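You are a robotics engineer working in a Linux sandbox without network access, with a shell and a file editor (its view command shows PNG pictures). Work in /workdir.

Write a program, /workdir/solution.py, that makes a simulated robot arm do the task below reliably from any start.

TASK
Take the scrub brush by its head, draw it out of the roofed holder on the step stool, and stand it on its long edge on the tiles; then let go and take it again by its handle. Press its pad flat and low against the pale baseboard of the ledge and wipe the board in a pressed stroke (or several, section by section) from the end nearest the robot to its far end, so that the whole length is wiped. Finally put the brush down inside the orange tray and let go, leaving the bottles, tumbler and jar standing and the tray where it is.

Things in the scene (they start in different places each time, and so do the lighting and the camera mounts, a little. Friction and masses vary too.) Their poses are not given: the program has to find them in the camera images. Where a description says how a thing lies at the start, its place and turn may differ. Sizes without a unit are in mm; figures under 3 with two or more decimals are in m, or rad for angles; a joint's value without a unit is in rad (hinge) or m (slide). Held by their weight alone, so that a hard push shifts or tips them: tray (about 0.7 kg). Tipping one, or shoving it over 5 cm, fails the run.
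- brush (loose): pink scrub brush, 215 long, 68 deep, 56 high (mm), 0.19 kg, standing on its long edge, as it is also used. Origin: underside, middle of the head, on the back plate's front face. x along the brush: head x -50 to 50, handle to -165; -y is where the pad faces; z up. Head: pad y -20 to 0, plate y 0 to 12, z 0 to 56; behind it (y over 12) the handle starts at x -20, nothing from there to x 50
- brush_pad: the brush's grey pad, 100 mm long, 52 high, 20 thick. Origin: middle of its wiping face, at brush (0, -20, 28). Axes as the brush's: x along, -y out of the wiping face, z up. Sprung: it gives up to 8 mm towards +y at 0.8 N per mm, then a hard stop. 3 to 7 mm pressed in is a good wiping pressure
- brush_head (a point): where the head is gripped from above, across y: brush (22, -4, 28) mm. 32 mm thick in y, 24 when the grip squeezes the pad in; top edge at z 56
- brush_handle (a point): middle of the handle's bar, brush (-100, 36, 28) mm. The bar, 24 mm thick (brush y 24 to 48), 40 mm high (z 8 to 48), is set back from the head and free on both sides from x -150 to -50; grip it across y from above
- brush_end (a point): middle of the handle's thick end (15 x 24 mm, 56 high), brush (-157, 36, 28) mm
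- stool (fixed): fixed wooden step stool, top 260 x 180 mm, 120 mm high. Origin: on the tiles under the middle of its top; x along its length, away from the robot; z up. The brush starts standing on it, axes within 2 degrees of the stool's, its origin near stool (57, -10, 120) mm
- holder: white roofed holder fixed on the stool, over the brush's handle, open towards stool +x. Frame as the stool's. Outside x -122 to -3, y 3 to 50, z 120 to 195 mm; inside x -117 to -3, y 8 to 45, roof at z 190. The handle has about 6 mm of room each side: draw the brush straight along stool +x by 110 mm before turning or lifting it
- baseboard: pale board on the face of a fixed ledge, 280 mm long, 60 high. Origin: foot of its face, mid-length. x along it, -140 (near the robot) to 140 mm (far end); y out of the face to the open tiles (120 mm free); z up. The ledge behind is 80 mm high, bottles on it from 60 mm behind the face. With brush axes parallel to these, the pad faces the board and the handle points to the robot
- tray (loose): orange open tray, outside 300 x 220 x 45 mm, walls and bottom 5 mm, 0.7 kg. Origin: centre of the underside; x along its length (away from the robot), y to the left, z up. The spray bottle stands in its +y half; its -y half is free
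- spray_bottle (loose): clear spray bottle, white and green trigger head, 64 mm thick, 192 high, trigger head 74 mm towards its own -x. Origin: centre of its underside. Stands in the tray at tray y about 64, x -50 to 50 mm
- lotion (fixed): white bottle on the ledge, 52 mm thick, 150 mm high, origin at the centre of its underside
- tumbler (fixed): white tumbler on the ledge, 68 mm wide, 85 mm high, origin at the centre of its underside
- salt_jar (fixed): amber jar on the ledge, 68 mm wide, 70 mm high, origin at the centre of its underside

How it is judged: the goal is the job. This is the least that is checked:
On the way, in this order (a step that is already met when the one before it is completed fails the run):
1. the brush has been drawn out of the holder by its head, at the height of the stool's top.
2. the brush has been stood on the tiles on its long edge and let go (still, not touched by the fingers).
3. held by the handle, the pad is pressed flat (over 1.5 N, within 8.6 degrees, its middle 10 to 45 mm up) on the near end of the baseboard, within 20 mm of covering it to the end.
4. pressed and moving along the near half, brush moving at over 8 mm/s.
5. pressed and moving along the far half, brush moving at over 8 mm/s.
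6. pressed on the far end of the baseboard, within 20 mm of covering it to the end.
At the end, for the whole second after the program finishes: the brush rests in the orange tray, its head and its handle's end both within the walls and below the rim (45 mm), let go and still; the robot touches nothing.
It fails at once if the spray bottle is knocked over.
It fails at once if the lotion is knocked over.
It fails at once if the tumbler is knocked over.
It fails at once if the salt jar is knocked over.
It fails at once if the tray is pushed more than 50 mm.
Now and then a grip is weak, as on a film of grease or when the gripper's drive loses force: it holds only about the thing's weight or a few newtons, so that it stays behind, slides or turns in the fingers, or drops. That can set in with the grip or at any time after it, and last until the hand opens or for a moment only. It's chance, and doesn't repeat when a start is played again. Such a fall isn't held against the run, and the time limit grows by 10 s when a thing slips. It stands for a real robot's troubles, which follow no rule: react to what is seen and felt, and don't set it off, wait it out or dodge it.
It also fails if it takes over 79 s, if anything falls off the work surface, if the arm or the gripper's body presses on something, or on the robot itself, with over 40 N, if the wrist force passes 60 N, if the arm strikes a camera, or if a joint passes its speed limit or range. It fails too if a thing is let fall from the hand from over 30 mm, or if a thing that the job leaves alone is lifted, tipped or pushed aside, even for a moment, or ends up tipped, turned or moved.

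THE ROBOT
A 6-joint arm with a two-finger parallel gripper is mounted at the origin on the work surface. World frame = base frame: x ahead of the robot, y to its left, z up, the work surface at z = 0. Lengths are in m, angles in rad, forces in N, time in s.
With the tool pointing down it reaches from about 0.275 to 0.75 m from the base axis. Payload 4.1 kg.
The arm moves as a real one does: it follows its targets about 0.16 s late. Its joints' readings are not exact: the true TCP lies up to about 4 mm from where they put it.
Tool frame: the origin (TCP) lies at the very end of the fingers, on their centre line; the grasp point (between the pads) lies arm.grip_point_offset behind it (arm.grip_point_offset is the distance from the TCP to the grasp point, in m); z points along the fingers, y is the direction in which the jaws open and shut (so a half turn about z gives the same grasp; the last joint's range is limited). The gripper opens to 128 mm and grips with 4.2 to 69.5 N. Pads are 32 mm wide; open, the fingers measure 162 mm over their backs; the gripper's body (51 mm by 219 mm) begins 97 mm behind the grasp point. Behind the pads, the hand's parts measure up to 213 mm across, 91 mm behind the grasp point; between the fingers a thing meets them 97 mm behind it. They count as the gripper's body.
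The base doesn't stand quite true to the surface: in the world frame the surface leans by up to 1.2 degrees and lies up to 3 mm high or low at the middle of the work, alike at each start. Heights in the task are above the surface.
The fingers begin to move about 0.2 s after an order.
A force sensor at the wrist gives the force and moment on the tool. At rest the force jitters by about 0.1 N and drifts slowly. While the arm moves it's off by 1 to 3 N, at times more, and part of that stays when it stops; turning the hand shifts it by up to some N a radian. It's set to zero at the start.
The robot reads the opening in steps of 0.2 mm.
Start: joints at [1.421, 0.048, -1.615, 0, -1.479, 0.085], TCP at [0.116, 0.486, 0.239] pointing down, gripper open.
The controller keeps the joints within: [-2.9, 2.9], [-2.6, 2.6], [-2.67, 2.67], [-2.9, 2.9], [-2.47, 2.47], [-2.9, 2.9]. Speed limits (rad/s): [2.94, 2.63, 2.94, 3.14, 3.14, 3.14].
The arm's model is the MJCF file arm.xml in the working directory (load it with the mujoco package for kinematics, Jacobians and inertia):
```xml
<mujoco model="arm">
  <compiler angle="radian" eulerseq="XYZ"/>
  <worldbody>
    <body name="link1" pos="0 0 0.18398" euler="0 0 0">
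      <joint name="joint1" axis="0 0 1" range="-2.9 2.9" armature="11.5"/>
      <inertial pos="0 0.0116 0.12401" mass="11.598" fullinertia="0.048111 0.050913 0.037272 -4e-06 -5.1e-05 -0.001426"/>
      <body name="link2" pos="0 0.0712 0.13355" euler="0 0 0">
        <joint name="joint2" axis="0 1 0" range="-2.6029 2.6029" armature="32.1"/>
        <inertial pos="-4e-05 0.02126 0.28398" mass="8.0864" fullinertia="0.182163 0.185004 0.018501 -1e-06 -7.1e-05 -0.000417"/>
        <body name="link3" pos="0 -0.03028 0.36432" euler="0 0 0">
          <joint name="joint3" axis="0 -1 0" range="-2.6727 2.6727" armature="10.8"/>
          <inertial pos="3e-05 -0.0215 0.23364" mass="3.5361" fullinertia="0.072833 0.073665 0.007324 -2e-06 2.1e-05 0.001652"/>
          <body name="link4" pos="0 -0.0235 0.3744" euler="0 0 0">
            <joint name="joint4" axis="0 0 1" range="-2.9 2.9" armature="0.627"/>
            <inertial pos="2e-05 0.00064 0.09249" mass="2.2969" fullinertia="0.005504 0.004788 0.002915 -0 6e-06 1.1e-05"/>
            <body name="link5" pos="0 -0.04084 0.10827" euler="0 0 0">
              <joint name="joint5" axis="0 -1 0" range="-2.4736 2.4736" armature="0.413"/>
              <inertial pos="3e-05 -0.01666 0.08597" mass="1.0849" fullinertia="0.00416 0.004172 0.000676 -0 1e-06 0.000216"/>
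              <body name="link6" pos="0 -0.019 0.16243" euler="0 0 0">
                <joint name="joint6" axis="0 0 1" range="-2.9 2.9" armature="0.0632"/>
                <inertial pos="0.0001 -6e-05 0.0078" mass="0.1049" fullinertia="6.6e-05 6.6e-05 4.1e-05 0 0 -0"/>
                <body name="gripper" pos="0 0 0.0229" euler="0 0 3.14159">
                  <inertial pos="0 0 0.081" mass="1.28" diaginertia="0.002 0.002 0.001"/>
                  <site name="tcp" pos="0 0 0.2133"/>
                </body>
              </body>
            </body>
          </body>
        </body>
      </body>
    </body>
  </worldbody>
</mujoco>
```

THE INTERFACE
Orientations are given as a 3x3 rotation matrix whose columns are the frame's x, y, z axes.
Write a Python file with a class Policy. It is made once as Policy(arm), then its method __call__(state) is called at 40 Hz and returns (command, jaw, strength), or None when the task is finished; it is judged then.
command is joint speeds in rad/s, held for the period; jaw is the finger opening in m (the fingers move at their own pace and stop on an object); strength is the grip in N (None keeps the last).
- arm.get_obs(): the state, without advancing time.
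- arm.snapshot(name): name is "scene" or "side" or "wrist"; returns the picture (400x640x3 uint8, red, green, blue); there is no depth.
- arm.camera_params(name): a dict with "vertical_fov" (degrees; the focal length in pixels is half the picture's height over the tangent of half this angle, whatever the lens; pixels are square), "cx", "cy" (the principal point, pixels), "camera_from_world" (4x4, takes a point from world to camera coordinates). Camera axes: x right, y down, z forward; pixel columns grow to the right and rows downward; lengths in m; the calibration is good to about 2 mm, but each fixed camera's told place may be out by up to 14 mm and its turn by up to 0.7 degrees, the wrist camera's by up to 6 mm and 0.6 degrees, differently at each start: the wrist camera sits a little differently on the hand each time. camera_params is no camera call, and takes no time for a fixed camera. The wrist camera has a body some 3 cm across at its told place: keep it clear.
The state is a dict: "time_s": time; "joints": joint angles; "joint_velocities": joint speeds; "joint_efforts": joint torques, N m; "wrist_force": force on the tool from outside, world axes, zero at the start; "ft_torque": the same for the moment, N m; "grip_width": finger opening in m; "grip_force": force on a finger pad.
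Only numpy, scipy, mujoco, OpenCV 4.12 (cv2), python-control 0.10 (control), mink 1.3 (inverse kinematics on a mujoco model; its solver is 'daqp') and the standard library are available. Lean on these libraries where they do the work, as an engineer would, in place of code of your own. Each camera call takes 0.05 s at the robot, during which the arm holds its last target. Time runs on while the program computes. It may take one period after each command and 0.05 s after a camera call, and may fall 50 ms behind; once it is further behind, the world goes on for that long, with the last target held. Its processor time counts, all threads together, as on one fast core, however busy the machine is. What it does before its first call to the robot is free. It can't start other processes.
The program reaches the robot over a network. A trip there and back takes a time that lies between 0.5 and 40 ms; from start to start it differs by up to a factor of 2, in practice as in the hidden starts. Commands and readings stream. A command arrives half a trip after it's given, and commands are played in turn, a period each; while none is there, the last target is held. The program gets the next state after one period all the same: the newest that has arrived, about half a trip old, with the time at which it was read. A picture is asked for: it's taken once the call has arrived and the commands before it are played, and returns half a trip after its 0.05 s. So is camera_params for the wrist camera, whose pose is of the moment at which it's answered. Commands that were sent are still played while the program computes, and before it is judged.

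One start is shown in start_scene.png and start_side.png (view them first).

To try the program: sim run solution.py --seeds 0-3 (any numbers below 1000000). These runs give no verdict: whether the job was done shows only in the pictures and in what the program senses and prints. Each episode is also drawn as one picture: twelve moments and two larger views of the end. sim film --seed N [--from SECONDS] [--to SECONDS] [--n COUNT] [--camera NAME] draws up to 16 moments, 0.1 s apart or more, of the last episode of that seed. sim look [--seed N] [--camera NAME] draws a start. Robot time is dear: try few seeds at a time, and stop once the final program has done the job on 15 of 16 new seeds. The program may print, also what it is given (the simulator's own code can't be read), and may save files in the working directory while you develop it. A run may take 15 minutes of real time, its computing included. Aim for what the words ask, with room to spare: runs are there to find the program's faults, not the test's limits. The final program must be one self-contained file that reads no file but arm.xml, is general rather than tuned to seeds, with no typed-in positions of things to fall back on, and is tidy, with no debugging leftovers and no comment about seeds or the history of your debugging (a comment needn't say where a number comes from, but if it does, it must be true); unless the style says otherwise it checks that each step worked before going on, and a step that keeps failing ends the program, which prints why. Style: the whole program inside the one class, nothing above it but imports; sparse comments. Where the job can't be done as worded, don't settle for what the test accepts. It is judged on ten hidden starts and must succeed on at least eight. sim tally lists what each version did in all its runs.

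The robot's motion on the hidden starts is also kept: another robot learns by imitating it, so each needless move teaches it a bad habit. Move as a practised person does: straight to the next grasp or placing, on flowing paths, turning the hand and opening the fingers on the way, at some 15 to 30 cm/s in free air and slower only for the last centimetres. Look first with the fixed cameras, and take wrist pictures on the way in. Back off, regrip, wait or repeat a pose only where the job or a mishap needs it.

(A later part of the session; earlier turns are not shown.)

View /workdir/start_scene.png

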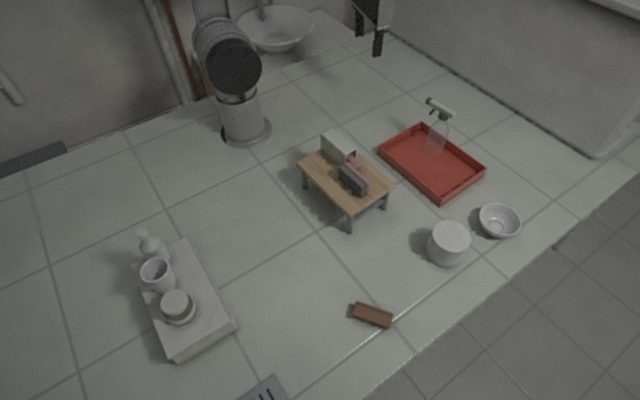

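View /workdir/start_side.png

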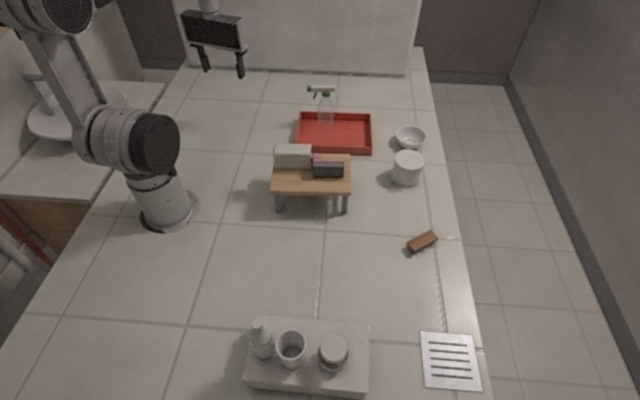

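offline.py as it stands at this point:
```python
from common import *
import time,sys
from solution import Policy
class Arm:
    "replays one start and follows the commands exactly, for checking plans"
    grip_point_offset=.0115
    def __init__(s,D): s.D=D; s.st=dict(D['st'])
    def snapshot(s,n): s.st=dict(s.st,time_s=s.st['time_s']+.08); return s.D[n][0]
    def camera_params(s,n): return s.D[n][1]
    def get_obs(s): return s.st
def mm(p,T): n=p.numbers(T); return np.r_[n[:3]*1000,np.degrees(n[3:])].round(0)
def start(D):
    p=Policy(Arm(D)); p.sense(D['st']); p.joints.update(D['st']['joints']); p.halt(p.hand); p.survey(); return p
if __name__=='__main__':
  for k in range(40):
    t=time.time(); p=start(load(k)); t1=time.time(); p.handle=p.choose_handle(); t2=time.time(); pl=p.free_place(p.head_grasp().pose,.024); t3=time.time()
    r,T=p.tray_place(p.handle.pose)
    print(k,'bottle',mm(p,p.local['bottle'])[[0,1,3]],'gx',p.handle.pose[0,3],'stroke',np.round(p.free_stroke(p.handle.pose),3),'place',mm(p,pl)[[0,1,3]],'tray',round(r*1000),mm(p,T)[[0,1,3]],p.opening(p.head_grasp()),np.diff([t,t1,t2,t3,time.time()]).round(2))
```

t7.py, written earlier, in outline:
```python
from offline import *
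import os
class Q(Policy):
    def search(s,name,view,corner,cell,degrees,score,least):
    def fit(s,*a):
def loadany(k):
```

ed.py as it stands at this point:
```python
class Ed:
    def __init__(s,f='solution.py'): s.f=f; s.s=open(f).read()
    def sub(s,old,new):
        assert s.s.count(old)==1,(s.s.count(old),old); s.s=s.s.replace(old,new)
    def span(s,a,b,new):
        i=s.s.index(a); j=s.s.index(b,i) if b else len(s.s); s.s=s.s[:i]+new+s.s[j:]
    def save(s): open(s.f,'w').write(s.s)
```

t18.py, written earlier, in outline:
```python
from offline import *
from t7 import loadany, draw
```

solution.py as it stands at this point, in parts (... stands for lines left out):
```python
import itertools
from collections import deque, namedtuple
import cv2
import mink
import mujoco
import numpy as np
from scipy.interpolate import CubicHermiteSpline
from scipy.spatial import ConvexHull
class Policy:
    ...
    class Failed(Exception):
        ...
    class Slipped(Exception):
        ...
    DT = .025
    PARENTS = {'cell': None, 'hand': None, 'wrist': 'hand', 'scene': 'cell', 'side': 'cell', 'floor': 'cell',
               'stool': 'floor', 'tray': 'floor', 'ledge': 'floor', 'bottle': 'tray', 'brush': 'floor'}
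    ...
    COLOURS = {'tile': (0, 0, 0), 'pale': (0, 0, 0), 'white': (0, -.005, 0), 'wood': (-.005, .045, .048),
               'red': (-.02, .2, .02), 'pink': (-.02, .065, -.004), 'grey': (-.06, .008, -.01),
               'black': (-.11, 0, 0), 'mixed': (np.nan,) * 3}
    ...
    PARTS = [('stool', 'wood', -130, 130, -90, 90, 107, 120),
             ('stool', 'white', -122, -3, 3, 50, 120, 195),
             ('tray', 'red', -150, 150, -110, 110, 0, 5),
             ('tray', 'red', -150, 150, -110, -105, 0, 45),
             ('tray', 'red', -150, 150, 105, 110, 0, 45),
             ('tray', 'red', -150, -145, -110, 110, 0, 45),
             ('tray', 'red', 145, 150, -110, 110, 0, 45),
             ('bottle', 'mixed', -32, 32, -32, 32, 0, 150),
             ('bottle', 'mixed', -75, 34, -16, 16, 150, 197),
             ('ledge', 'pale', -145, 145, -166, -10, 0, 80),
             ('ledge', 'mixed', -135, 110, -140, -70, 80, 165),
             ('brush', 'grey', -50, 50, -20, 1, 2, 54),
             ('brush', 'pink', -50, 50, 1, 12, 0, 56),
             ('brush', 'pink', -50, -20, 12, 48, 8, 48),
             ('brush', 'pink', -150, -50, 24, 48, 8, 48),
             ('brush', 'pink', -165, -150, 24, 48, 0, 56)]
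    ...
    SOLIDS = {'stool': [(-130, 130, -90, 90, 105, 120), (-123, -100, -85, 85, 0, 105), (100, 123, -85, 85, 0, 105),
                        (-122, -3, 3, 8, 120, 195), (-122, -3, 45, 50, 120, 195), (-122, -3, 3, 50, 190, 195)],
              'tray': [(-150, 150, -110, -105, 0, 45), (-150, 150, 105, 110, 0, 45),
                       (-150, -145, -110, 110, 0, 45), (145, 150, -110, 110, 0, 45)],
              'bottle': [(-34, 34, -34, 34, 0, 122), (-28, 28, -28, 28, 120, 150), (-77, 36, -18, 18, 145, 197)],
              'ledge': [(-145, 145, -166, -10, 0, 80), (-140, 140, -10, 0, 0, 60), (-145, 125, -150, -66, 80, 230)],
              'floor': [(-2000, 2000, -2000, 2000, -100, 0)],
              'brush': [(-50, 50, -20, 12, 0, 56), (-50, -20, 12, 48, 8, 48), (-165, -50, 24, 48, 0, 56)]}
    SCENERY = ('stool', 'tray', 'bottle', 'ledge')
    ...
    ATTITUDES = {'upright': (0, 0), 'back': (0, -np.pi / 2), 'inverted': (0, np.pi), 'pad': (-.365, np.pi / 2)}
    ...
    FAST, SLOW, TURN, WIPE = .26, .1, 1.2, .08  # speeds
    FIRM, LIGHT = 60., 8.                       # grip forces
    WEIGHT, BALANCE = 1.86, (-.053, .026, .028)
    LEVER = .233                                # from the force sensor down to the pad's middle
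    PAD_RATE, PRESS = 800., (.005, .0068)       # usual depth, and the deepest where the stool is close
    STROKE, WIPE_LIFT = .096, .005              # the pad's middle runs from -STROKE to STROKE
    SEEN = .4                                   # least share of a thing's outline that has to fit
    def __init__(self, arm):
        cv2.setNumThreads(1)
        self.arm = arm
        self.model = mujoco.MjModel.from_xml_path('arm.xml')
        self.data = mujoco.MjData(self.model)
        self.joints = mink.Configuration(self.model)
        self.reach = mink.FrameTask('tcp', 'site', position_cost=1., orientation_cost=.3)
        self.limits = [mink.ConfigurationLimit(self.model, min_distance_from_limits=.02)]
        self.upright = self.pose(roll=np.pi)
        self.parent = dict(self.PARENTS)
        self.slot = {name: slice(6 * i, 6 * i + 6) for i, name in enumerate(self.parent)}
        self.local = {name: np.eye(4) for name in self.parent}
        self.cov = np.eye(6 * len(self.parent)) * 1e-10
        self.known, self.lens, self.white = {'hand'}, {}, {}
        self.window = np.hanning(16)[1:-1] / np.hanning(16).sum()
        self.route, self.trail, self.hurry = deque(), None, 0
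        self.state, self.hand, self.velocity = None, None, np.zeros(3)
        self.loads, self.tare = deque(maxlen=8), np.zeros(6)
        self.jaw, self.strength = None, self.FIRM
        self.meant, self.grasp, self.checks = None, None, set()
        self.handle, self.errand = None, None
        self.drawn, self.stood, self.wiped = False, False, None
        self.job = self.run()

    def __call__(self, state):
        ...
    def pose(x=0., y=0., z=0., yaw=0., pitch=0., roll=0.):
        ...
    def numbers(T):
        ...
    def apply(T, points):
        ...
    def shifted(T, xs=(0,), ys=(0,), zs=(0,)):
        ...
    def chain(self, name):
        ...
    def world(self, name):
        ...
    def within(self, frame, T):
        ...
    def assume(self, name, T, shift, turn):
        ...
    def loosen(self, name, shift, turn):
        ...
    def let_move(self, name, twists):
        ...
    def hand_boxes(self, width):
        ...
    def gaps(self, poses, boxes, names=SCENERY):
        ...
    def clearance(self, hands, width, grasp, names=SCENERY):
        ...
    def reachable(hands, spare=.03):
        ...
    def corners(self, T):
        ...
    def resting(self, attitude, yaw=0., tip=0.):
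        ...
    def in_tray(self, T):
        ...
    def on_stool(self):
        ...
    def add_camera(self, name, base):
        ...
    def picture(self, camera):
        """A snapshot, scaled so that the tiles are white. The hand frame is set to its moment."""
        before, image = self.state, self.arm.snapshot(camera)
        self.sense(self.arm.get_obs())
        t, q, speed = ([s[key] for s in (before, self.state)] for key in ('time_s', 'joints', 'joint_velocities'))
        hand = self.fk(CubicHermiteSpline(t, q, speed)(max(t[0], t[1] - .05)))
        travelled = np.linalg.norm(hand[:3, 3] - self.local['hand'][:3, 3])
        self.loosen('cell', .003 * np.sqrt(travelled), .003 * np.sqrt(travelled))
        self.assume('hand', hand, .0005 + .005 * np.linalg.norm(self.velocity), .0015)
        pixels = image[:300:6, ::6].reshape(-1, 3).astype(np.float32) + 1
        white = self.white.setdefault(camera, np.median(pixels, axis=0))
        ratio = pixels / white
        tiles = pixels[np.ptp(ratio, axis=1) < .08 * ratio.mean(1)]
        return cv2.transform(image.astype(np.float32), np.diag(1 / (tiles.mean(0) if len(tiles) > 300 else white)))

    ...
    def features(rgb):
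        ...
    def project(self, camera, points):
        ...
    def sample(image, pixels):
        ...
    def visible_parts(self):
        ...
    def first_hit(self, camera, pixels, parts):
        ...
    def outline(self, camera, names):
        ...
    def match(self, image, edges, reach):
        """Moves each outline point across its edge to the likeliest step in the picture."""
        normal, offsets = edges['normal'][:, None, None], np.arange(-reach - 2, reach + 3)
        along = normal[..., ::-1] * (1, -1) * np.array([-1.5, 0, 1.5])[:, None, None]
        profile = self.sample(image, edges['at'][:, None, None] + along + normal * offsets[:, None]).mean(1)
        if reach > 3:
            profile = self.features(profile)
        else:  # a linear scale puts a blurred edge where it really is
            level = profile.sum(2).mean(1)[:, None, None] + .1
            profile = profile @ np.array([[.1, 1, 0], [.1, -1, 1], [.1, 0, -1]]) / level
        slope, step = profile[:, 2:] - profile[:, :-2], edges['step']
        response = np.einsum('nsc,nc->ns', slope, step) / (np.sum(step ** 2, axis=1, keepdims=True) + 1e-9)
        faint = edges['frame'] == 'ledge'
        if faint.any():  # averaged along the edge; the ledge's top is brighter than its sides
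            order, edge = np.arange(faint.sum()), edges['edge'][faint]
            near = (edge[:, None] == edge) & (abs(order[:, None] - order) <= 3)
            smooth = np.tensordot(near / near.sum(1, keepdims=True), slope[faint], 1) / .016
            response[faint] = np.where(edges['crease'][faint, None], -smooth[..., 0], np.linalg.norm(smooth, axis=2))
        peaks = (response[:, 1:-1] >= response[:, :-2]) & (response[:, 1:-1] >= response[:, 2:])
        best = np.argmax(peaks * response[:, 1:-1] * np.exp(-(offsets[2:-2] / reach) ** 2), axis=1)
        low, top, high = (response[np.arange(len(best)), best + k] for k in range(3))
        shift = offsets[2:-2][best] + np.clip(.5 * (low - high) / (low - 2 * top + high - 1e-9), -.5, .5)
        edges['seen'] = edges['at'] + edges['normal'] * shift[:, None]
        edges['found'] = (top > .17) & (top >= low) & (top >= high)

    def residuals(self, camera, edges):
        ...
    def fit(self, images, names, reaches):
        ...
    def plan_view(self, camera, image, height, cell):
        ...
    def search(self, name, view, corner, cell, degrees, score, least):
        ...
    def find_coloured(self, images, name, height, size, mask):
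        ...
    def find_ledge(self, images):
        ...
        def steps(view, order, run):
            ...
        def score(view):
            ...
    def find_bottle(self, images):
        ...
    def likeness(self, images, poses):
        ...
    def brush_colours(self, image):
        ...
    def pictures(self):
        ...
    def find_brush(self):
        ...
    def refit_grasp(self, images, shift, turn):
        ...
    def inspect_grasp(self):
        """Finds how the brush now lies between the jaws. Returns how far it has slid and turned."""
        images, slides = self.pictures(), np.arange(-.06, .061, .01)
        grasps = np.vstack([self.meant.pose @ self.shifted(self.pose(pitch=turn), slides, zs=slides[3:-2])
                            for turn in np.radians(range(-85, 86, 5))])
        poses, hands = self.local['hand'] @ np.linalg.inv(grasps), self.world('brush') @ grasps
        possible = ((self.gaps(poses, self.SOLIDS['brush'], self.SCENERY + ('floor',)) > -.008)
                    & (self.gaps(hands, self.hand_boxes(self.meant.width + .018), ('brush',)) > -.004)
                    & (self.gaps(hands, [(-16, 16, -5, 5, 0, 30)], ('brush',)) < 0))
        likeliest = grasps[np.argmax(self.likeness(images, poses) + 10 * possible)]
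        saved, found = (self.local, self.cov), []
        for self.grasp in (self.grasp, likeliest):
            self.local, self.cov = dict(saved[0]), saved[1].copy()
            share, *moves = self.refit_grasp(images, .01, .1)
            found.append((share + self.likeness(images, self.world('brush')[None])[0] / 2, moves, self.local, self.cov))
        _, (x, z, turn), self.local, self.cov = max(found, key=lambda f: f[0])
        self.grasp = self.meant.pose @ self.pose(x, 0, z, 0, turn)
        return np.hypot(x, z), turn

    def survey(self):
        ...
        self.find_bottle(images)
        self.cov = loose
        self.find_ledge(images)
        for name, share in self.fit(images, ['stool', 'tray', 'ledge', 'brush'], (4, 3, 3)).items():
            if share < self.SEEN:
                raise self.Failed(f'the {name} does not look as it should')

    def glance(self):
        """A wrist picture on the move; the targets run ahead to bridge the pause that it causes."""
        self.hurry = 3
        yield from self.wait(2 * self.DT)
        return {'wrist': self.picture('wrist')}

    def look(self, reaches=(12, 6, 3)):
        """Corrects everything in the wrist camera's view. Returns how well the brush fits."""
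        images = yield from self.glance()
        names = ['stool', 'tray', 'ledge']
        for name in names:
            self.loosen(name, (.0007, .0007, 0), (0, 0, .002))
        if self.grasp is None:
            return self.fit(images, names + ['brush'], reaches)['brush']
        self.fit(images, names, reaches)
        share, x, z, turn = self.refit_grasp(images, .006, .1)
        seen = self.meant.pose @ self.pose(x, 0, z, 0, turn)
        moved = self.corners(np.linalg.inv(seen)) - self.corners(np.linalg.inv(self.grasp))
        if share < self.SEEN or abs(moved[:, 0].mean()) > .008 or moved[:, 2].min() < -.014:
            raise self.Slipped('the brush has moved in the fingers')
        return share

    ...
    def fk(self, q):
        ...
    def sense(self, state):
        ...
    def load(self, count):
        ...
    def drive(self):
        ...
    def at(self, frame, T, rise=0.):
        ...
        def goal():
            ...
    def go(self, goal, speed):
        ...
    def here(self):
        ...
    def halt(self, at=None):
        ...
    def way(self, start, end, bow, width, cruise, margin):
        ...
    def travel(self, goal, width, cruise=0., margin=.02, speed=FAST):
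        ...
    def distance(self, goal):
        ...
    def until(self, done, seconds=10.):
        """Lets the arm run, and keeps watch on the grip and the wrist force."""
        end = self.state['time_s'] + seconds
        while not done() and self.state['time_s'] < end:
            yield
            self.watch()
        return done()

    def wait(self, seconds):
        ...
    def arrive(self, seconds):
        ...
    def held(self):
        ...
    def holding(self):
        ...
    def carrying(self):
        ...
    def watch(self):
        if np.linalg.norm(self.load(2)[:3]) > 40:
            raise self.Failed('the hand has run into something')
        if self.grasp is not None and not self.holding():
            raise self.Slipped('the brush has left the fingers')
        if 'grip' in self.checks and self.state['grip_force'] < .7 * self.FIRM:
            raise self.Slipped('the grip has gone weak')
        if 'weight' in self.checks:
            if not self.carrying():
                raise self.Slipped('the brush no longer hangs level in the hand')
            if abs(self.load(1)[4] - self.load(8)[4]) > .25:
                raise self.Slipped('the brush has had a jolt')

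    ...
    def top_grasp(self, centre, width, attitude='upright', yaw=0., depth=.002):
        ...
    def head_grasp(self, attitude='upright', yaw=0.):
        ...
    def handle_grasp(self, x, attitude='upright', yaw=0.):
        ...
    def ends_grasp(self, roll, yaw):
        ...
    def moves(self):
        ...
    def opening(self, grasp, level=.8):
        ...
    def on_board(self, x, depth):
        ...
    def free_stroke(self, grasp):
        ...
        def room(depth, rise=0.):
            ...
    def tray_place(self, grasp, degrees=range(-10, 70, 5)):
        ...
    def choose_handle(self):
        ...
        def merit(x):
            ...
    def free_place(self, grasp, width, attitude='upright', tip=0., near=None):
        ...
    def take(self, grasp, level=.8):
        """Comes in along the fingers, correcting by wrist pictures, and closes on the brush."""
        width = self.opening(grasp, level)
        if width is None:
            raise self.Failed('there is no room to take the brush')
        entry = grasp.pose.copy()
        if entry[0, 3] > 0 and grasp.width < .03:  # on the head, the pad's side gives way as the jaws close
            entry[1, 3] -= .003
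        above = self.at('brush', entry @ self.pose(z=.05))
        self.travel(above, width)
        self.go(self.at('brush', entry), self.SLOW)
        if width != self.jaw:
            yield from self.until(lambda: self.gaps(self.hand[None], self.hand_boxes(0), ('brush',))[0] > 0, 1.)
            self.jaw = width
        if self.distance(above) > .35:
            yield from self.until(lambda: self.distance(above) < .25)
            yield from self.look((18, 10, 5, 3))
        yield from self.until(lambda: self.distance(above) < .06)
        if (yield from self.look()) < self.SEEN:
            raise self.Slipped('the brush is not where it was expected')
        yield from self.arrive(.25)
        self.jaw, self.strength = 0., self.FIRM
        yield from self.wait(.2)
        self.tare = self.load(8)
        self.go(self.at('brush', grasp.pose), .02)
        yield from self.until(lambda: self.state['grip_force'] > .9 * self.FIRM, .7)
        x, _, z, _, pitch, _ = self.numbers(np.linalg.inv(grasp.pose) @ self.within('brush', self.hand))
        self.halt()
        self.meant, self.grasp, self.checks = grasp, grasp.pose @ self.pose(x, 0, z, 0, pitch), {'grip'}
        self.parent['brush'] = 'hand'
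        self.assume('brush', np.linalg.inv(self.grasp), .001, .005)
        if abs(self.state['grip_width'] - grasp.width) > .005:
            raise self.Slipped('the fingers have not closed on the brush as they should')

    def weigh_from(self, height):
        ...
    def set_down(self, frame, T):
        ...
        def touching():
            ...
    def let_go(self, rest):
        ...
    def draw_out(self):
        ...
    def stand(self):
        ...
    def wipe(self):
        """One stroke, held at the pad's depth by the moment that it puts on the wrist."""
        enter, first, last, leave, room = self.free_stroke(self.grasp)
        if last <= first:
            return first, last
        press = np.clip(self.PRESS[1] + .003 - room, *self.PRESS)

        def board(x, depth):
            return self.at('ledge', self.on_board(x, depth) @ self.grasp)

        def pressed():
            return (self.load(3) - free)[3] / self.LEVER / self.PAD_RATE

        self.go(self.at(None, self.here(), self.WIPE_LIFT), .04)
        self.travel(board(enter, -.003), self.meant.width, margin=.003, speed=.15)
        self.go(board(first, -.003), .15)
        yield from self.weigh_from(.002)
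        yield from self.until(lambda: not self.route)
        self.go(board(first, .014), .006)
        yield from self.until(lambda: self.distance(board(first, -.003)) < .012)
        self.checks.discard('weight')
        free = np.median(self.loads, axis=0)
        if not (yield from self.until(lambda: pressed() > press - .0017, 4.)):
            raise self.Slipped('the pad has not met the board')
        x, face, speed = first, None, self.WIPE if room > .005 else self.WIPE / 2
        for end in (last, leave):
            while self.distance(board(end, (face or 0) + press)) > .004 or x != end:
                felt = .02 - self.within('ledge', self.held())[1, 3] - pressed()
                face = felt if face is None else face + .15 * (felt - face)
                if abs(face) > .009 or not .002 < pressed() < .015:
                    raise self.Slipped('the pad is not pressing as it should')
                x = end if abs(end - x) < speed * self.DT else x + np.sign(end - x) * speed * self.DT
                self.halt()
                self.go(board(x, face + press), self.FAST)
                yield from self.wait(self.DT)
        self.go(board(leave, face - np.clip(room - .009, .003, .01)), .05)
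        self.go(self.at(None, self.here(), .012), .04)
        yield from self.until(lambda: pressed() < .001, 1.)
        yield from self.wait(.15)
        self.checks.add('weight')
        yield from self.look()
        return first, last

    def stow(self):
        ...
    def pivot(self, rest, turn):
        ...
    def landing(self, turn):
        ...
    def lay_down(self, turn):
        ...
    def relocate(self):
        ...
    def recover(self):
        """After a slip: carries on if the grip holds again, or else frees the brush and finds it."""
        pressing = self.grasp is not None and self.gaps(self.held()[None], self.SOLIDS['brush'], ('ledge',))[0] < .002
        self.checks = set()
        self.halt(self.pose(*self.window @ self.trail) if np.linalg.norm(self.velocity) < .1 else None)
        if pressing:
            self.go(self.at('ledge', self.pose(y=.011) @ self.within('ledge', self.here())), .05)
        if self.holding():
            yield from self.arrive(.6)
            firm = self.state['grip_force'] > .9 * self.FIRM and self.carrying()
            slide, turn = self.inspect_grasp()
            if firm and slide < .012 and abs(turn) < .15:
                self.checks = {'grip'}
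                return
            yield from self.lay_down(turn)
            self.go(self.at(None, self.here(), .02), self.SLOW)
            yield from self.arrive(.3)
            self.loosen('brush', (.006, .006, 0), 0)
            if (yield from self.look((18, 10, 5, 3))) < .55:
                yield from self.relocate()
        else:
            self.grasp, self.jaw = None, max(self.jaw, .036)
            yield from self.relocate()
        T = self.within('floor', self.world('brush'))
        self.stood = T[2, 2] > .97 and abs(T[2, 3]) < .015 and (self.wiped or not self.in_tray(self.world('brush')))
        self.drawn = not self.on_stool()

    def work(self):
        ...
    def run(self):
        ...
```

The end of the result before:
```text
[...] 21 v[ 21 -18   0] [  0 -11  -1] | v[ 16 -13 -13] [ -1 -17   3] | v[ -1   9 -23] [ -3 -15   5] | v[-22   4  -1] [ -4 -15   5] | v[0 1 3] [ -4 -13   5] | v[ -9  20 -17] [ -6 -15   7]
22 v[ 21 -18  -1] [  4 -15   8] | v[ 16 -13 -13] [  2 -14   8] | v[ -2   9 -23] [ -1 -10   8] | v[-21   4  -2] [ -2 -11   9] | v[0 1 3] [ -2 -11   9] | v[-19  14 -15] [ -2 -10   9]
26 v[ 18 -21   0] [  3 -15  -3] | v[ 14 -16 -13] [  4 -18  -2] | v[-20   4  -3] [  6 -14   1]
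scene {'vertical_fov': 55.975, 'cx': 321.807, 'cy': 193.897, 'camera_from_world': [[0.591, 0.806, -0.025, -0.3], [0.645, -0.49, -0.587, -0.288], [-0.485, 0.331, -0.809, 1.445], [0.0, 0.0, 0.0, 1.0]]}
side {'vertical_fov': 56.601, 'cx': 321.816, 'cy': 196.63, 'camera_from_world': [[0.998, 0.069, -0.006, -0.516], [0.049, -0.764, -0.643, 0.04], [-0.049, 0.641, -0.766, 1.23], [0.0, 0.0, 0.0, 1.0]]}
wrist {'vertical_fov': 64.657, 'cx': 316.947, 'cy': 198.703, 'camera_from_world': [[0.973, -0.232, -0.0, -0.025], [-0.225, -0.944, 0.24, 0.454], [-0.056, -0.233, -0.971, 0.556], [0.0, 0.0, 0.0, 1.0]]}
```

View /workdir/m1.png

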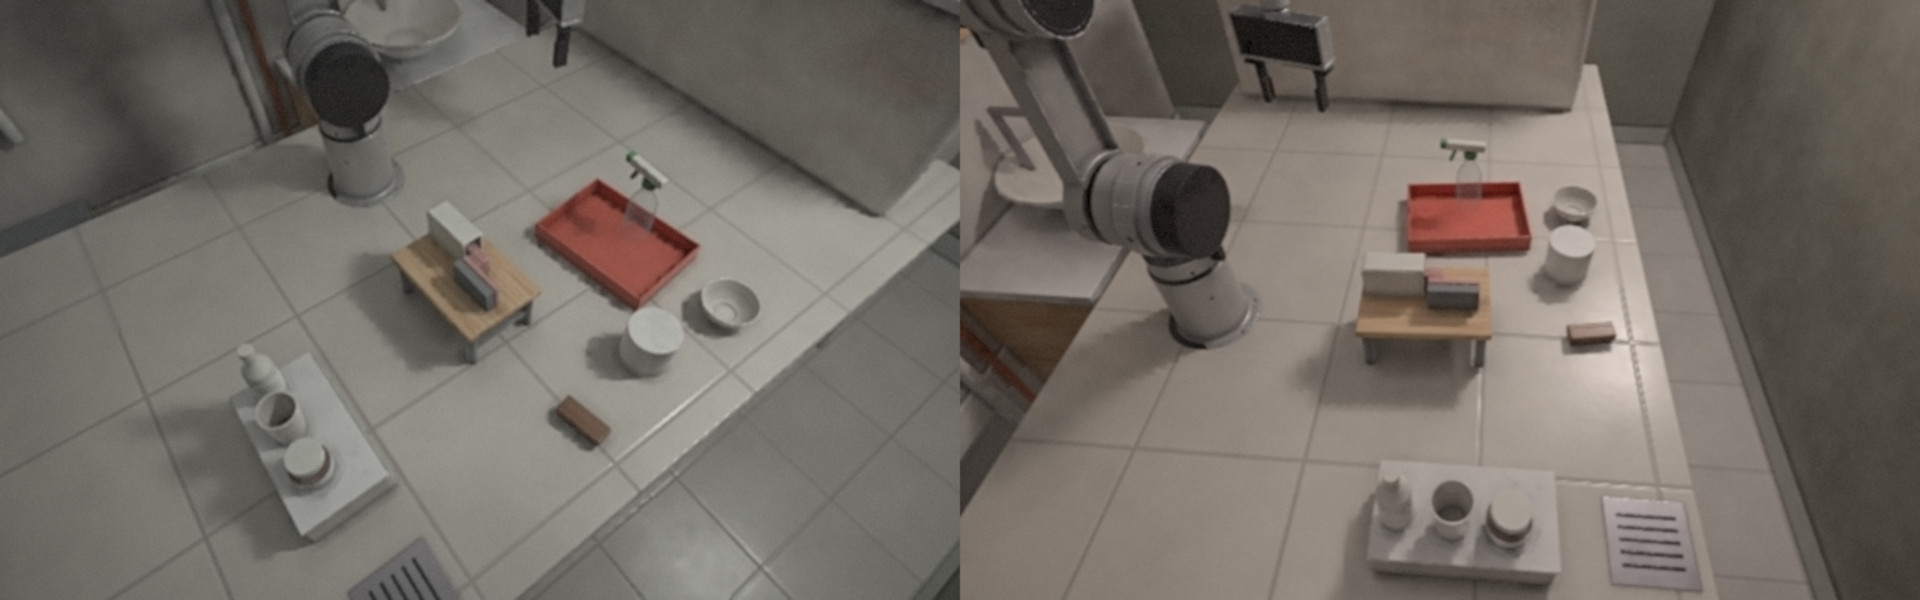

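```bash
cd /workdir && cat > t20.py <<'EOF'
from offline import *
from t7 import loadany
np.set_printoptions(linewidth=200,suppress=True)
for k in (1,4,5,6,7,8,12,13,14,15,16,17,19,21,22,23,24,25):
    R=pickle.load(open(f'data/r{k}.pkl','rb')); F=R['fits']; L=R['log']; t=np.array([l['st']['time_s'] for l in L]); H=np.array([l['hand'][:3,3] for l in L])
    p=start(loadany(f'r{k}')); WL=F[-1][3]; A=[];B=[]; gaps=[]
    for tt,d,r,W in F[3:]:
        if list(d)==['wrist'] and 'stool' in r and max(r['stool'],r['tray'],r['ledge'])>.7:
            i=min(np.searchsorted(t,tt),len(t)-1); v=(H[i]-H[i-1])/(t[i]-t[i-1]); raw=R['raw'][d['wrist'][0]]
            gaps.append(tt-raw[1])
            for n in p.parent:
                if n!='brush': p.local[n]=np.linalg.inv(WL[p.parent[n]])@WL[n] if p.parent[n] else WL[n]
            p.known.discard('brush'); p.arm.snapshot=lambda n,a=p.arm:(setattr(a,'st',dict(a.st,time_s=a.st['time_s']+.08)),raw[2])[1]
            p.state=p.arm.st=L[i]['st']; im=p.picture('wrist'); p.cov=np.eye(len(p.cov))*1e-10; p.assume('hand',W['hand'],.008,1e-4)
            s=p.fit({'wrist':im},['stool','tray','ledge'],(10,6,3,3))
            Rh=W['hand'][:3,:3]; I=np.linalg.inv(Rh@p.cov[6:9,6:9]@Rh.T+np.eye(3)*.0015**2); S=np.linalg.cholesky(I).T
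            A.append(S@np.c_[np.eye(3),v]); B.append(S@(p.local['hand']-W['hand'])[:3,3])
    A=np.vstack(A); x=np.linalg.lstsq(A,np.concatenate(B),rcond=None)[0]
    print(k,'dt ms',round(x[3]*1000),'+-',round(np.sqrt(np.linalg.inv(A.T@A)[3,3])*1000),'n',len(B),'gap',np.round(gaps,3))
EOF
OMP_NUM_THREADS=1 python t20.py
```

```text
Traceback (most recent call last):
  File "/workdir/t20.py", line 8, in <module>
    if list(d)==['wrist'] and 'stool' in r and max(r['stool'],r['tray'],r['ledge'])>.7:
                                                                        ~^^^^^^^^^
KeyError: 'ledge'
```

```bash
cd /workdir && sed -i "s/max(r\['stool'\],r\['tray'\],r\['ledge'\])/max(r[n] for n in r if n!='brush')/" t20.py && OMP_NUM_THREADS=1 python t20.py
```

```text
1 dt ms -5 +- 3 n 4 gap [0.083 0.092 0.083 0.092]
4 dt ms -1 +- 3 n 4 gap [0.092 0.1   0.1   0.092]
5 dt ms 0 +- 3 n 4 gap [0.083 0.083 0.083 0.092]
6 dt ms -1 +- 3 n 6 gap [0.092 0.1   0.1   0.092 0.092 0.092]
7 dt ms -3 +- 3 n 6 gap [0.092 0.1   0.1   0.092 0.092 0.092]
8 dt ms 1 +- 4 n 4 gap [0.075 0.083 0.083 0.083]
12 dt ms -6 +- 3 n 8 gap [0.083 0.083 0.083 0.083 0.083 0.083 0.075 0.075]
13 dt ms -5 +- 3 n 7 gap [0.083 0.083 0.075 0.075 0.075 0.075 0.083]
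14 dt ms -3 +- 3 n 8 gap [0.083 0.083 0.083 0.083 0.075 0.083 0.083 0.083]
15 dt ms -9 +- 5 n 3 gap [0.092 0.1   0.092]
16 dt ms 0 +- 3 n 7 gap [0.075 0.083 0.083 0.075 0.083 0.083 0.083]
17 dt ms -5 +- 3 n 8 gap [0.083 0.075 0.083 0.083 0.083 0.083 0.083 0.075]
19 dt ms -3 +- 3 n 6 gap [0.083 0.075 0.083 0.075 0.083 0.075]
21 dt ms -5 +- 4 n 5 gap [0.083 0.083 0.075 0.083 0.083]
22 dt ms -12 +- 3 n 7 gap [0.075 0.075 0.075 0.083 0.083 0.075 0.075]
23 dt ms -11 +- 4 n 5 gap [0.075 0.075 0.083 0.083 0.075]
24 dt ms -9 +- 3 n 11 gap [0.075 0.075 0.075 0.083 0.075 0.075 0.083 0.083 0.075 0.075 0.083]
25 dt ms -11 +- 3 n 8 gap [0.075 0.075 0.075 0.083 0.083 0.075 0.075 0.083]
```

```bash
cd /workdir && cat > e32.py <<'EOF'
from ed import Ed
e=Ed()
e.sub("max(t[0], t[1] - .05)","max(t[0], t[1] - .055)")
e.sub('''        self.known, self.lens, self.white = {'hand'}, {}, {}
''','''        self.known, self.lens, self.white, self.locked = {'hand'}, {}, {}, False
''')
e.sub('''        edges['found'] = (top > .17) & (top >= low) & (top >= high)
''','''        edges['found'] = (top > .17) & (top >= low) & (top >= high)
        return response
''')
e.sub('''    def glance(self):
''','''    def lock_on(self, images):
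        """Ties the fixed cameras' scene to the arm by the shift that best puts it on the wrist picture's edges."""
        saved, reach = (dict(self.local), self.cov.copy()), 60
        edges = self.outline('wrist', ['stool', 'tray', 'brush'])
        votes = cv2.blur(cv2.dilate(self.match(images['wrist'], edges, reach).clip(0, .5), np.ones((1, 5))), (3, 1))
        across = np.arange(-.033, .034, .003)
        shifts = self.shifted(np.eye(4), across, across, np.arange(-.024, .025, .004))
        slopes = self.residuals('wrist', edges)[1][:, self.slot['cell']][:, :3]
        columns = np.rint(slopes @ shifts[:, :3, 3].T + reach + 1).astype(int).clip(0, 2 * reach + 2)
        self.local['cell'] = self.local['cell'] @ shifts[np.take_along_axis(votes, columns, 1).sum(0).argmax()]
        self.loosen('cell', .006, 0)
        shares = self.fit(images, ['stool', 'tray', 'brush'], (10, 5, 3))
        self.locked = shares['stool'] > self.SEEN
        if not self.locked:
            self.local, self.cov = saved
        return shares['brush'] * self.locked

    def glance(self):
''')
e.sub('''        images = yield from self.glance()
        names''','''        images = yield from self.glance()
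        if not self.locked:
            return self.lock_on(images)
        names''')
e.sub('''            yield from self.until(lambda: self.distance(above) < .25)
            yield from self.look((18, 10, 5, 3))
''','''            yield from self.until(lambda: self.distance(above) < .25)
            yield from self.look()
''')
e.sub('''        self.grasp = self.meant.pose @ self.pose(x, 0, z, 0, turn)
        return np.hypot(x, z), turn
''','''        self.grasp = self.meant.pose @ self.pose(x, 0, max(z, 0), 0, turn)  # a slipping brush sinks; it doesn't climb
        return np.hypot(x, z), turn
''')
e.sub('''            yield
            self.watch()
''','''            yield
            force = self.load(2)[:3]
            if np.linalg.norm(force) > 30:
                self.halt(self.hand @ self.pose(*force / 1e4))  # gives way
                yield from [None] * 12
                raise self.Slipped('the hand has run into something')
            self.watch()
''')
e.sub('''        if np.linalg.norm(self.load(2)[:3]) > 40:
            raise self.Failed('the hand has run into something')
''','')
e.sub("self.go(board(first, .014), .006)","self.go(board(first, .021), .006)")
e.sub("pressed() > press - .0017, 4.)","pressed() > press - .0017, 5.)")
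e.sub("abs(face) > .009 or","abs(face) > .018 or")
e.sub('''            if (yield from self.look((18, 10, 5, 3))) < .55:''','''            if (yield from self.look((18, 10, 5, 3))) < .55:''')
e.save()
EOF
python e32.py && cat > t21.py <<'EOF'
from t18 import *
rng=np.random.default_rng(0); I=[]
for k in range(27):
    out=[]
    for j,(p,im,raw,r) in enumerate(first_looks(k)):
        N=['stool','tray','ledge','brush']; b0=p.world('brush'); saved=(dict(p.local),p.cov.copy()); res=[]
        fit=p.fit; S=[]; p.fit=lambda *a:(S.append(fit(*a)),S[-1])[1]
        if j==0 or 1:
            for trial in range(7):   # also from worse first guesses
                p.local,p.cov=dict(saved[0]),saved[1].copy()
                if trial<6: p.local['cell']=p.local['cell']@p.pose(*rng.normal(0,.007,3))
                t=time.time(); p.lock_on({'wrist':im}); t=time.time()-t; res.append(p.world('brush')[:3,3])
        out.append(f"mm {((p.world('brush')-b0)[:3,3]*1000).round()} {np.round(list(S[-1].values()),2)} worst {min(s['stool'] for s in S):.2f} spread {np.abs(res-res[-1]).max()*1000:.1f} {t*1000:.0f}ms")
        p.fit=fit; I.append(draw(p,'wrist',raw,N,1))
    print(k,*out,sep=' | ')
cv2.imwrite('m1.png',np.vstack([np.hstack(I[-2:]),np.hstack(I[42:44])])[...,::-1])
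EOF
OMP_NUM_THREADS=1 python t21.py
```

View /workdir/m1.png

```text
0 | mm [ 0. -3. 12.] [0.95 1.   0.91] worst 0.95 spread 0.3 26ms | mm [-1. -1.  0.] [0.92 0.94 0.77] worst 0.92 spread 0.2 23ms
1 | mm [ 0. -3. 12.] [0.96 1.   0.91] worst 0.96 spread 0.3 26ms | mm [-1. -1.  1.] [0.92 0.98 0.79] worst 0.92 spread 0.1 22ms
2 | mm [ 8. -7.  7.] [0.98 1.   0.83] worst 0.98 spread 0.2 25ms | mm [-1. -1.  1.] [0.97 1.   0.86] worst 0.97 spread 0.1 23ms
3 | mm [12. -8.  2.] [0.98 0.53 0.89] worst 0.98 spread 0.2 38ms | mm [-0. -1.  1.] [0.97 1.   0.91] worst 0.97 spread 0.3 24ms
4 | mm [ 4. -8. 10.] [1.   1.   0.91] worst 1.00 spread 0.5 29ms | mm [-1. -1.  0.] [0.97 1.   0.99] worst 0.97 spread 0.6 23ms
5 | mm [  8. -11.   4.] [0.99 0.92 0.96] worst 0.97 spread 1.3 29ms | mm [-1. -0.  1.] [0.87 0.33 0.93] worst 0.83 spread 0.4 23ms
6 | mm [ 4. -7. 10.] [1.   1.   0.96] worst 1.00 spread 0.4 27ms | mm [-1. -1.  0.] [0.97 1.   0.96] worst 0.95 spread 0.2 22ms
7 | mm [12. -8.  2.] [0.98 0.56 0.88] worst 0.98 spread 0.2 29ms | mm [-0. -1.  1.] [0.97 0.94 0.93] worst 0.97 spread 0.2 24ms
8 | mm [ 8. -7.  7.] [0.98 1.   0.87] worst 0.98 spread 0.2 25ms | mm [-0. -1.  1.] [0.94 1.   0.9 ] worst 0.94 spread 0.1 23ms
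9 | mm [  2. -11.  12.] [1.   0.84 0.99] worst 1.00 spread 0.5 26ms | mm [-1.  1.  2.] [1.   1.   0.92] worst 1.00 spread 0.2 25ms
10 | mm [ 6. -8.  4.] [1.   0.64 1.  ] worst 1.00 spread 0.2 27ms | mm [-2.  1.  0.] [0.88 1.   0.88] worst 0.82 spread 0.2 21ms
11 | mm [ -2. -14.   6.] [1.   0.64 0.86] worst 1.00 spread 0.3 30ms | mm [-2. -0.  0.] [0.92 1.   0.91] worst 0.92 spread 0.1 24ms
12 | mm [  2. -11.  12.] [1.   0.84 0.97] worst 0.99 spread 0.3 28ms | mm [-1.  1.  2.] [1.   1.   0.94] worst 1.00 spread 0.1 26ms
13 | mm [ 6. -8.  4.] [1.   0.65 0.99] worst 1.00 spread 0.3 29ms | mm [-2.  1. -0.] [0.89 1.   0.88] worst 0.74 spread 0.2 23ms
14 | mm [ -2. -14.   6.] [1.   0.64 0.86] worst 1.00 spread 0.2 31ms | mm [-2. -0.  0.] [0.92 1.   0.91] worst 0.92 spread 0.1 25ms
15 | mm [-2. -1.  9.] [0.95 0.79 0.97] worst 0.95 spread 0.2 29ms | mm [-2.  0. -0.] [0.92 1.   0.84] worst 0.92 spread 0.2 23ms
16 | mm [ 13. -16.   9.] [0.98 1.   0.97] worst 0.97 spread 0.2 33ms | mm [-3.  3. -2.] [0.94 0.91 0.74] worst 0.94 spread 0.3 25ms
17 | mm [ 9. -4.  4.] [0.98 0.97 0.89] worst 0.98 spread 0.2 34ms | mm [-3.  2.  0.] [0.95 0.58 0.8 ] worst 0.95 spread 0.4 25ms
18 | mm [  6. -17.   8.] [0.67 0.82 0.62] worst 0.65 spread 0.5 30ms | mm [-2.  3. -0.] [0.97 0.87 0.81] worst 0.92 spread 1.2 23ms
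19 | mm [  6. -10.   6.] [1.   1.   0.86] worst 1.00 spread 0.2 29ms | mm [-2.  2.  0.] [0.92 1.   0.72] worst 0.92 spread 0.2 23ms
20 | mm [  6. -17.   8.] [0.75 0.85 0.64] worst 0.69 spread 0.3 30ms | mm [-2.  3. -0.] [0.97 0.93 0.82] worst 0.95 spread 0.5 23ms
21 | mm [  0. -18.   8.] [0.99 0.61 0.91] worst 0.99 spread 1.7 29ms | mm [-1.  2. -4.] [0.9  1.   0.91] worst 0.90 spread 0.1 25ms
22 | mm [  6. -17.   8.] [0.67 0.82 0.62] worst 0.64 spread 0.5 30ms | mm [-2.  3. -0.] [0.97 0.87 0.81] worst 0.95 spread 0.9 23ms
23 | mm [  6. -17.   8.] [0.73 0.86 0.59] worst 0.70 spread 0.3 31ms | mm [-2.  3. -1.] [0.95 0.87 0.83] worst 0.94 spread 0.4 24ms
24 | mm [  6. -17.   8.] [0.73 0.86 0.59] worst 0.72 spread 0.5 32ms | mm [-2.  3. -1.] [0.95 0.87 0.83] worst 0.95 spread 0.4 24ms
25 | mm [  6. -17.   8.] [0.67 0.82 0.62] worst 0.66 spread 0.3 32ms | mm [-2.  3. -0.] [0.97 0.87 0.81] worst 0.92 spread 0.4 24ms
26 | mm [  4. -22.   9.] [1.   1.   0.91] worst 1.00 spread 0.2 32ms | mm [-1.  1. -1.] [0.92 0.3  0.84] worst 0.92 spread 0.2 25ms
```

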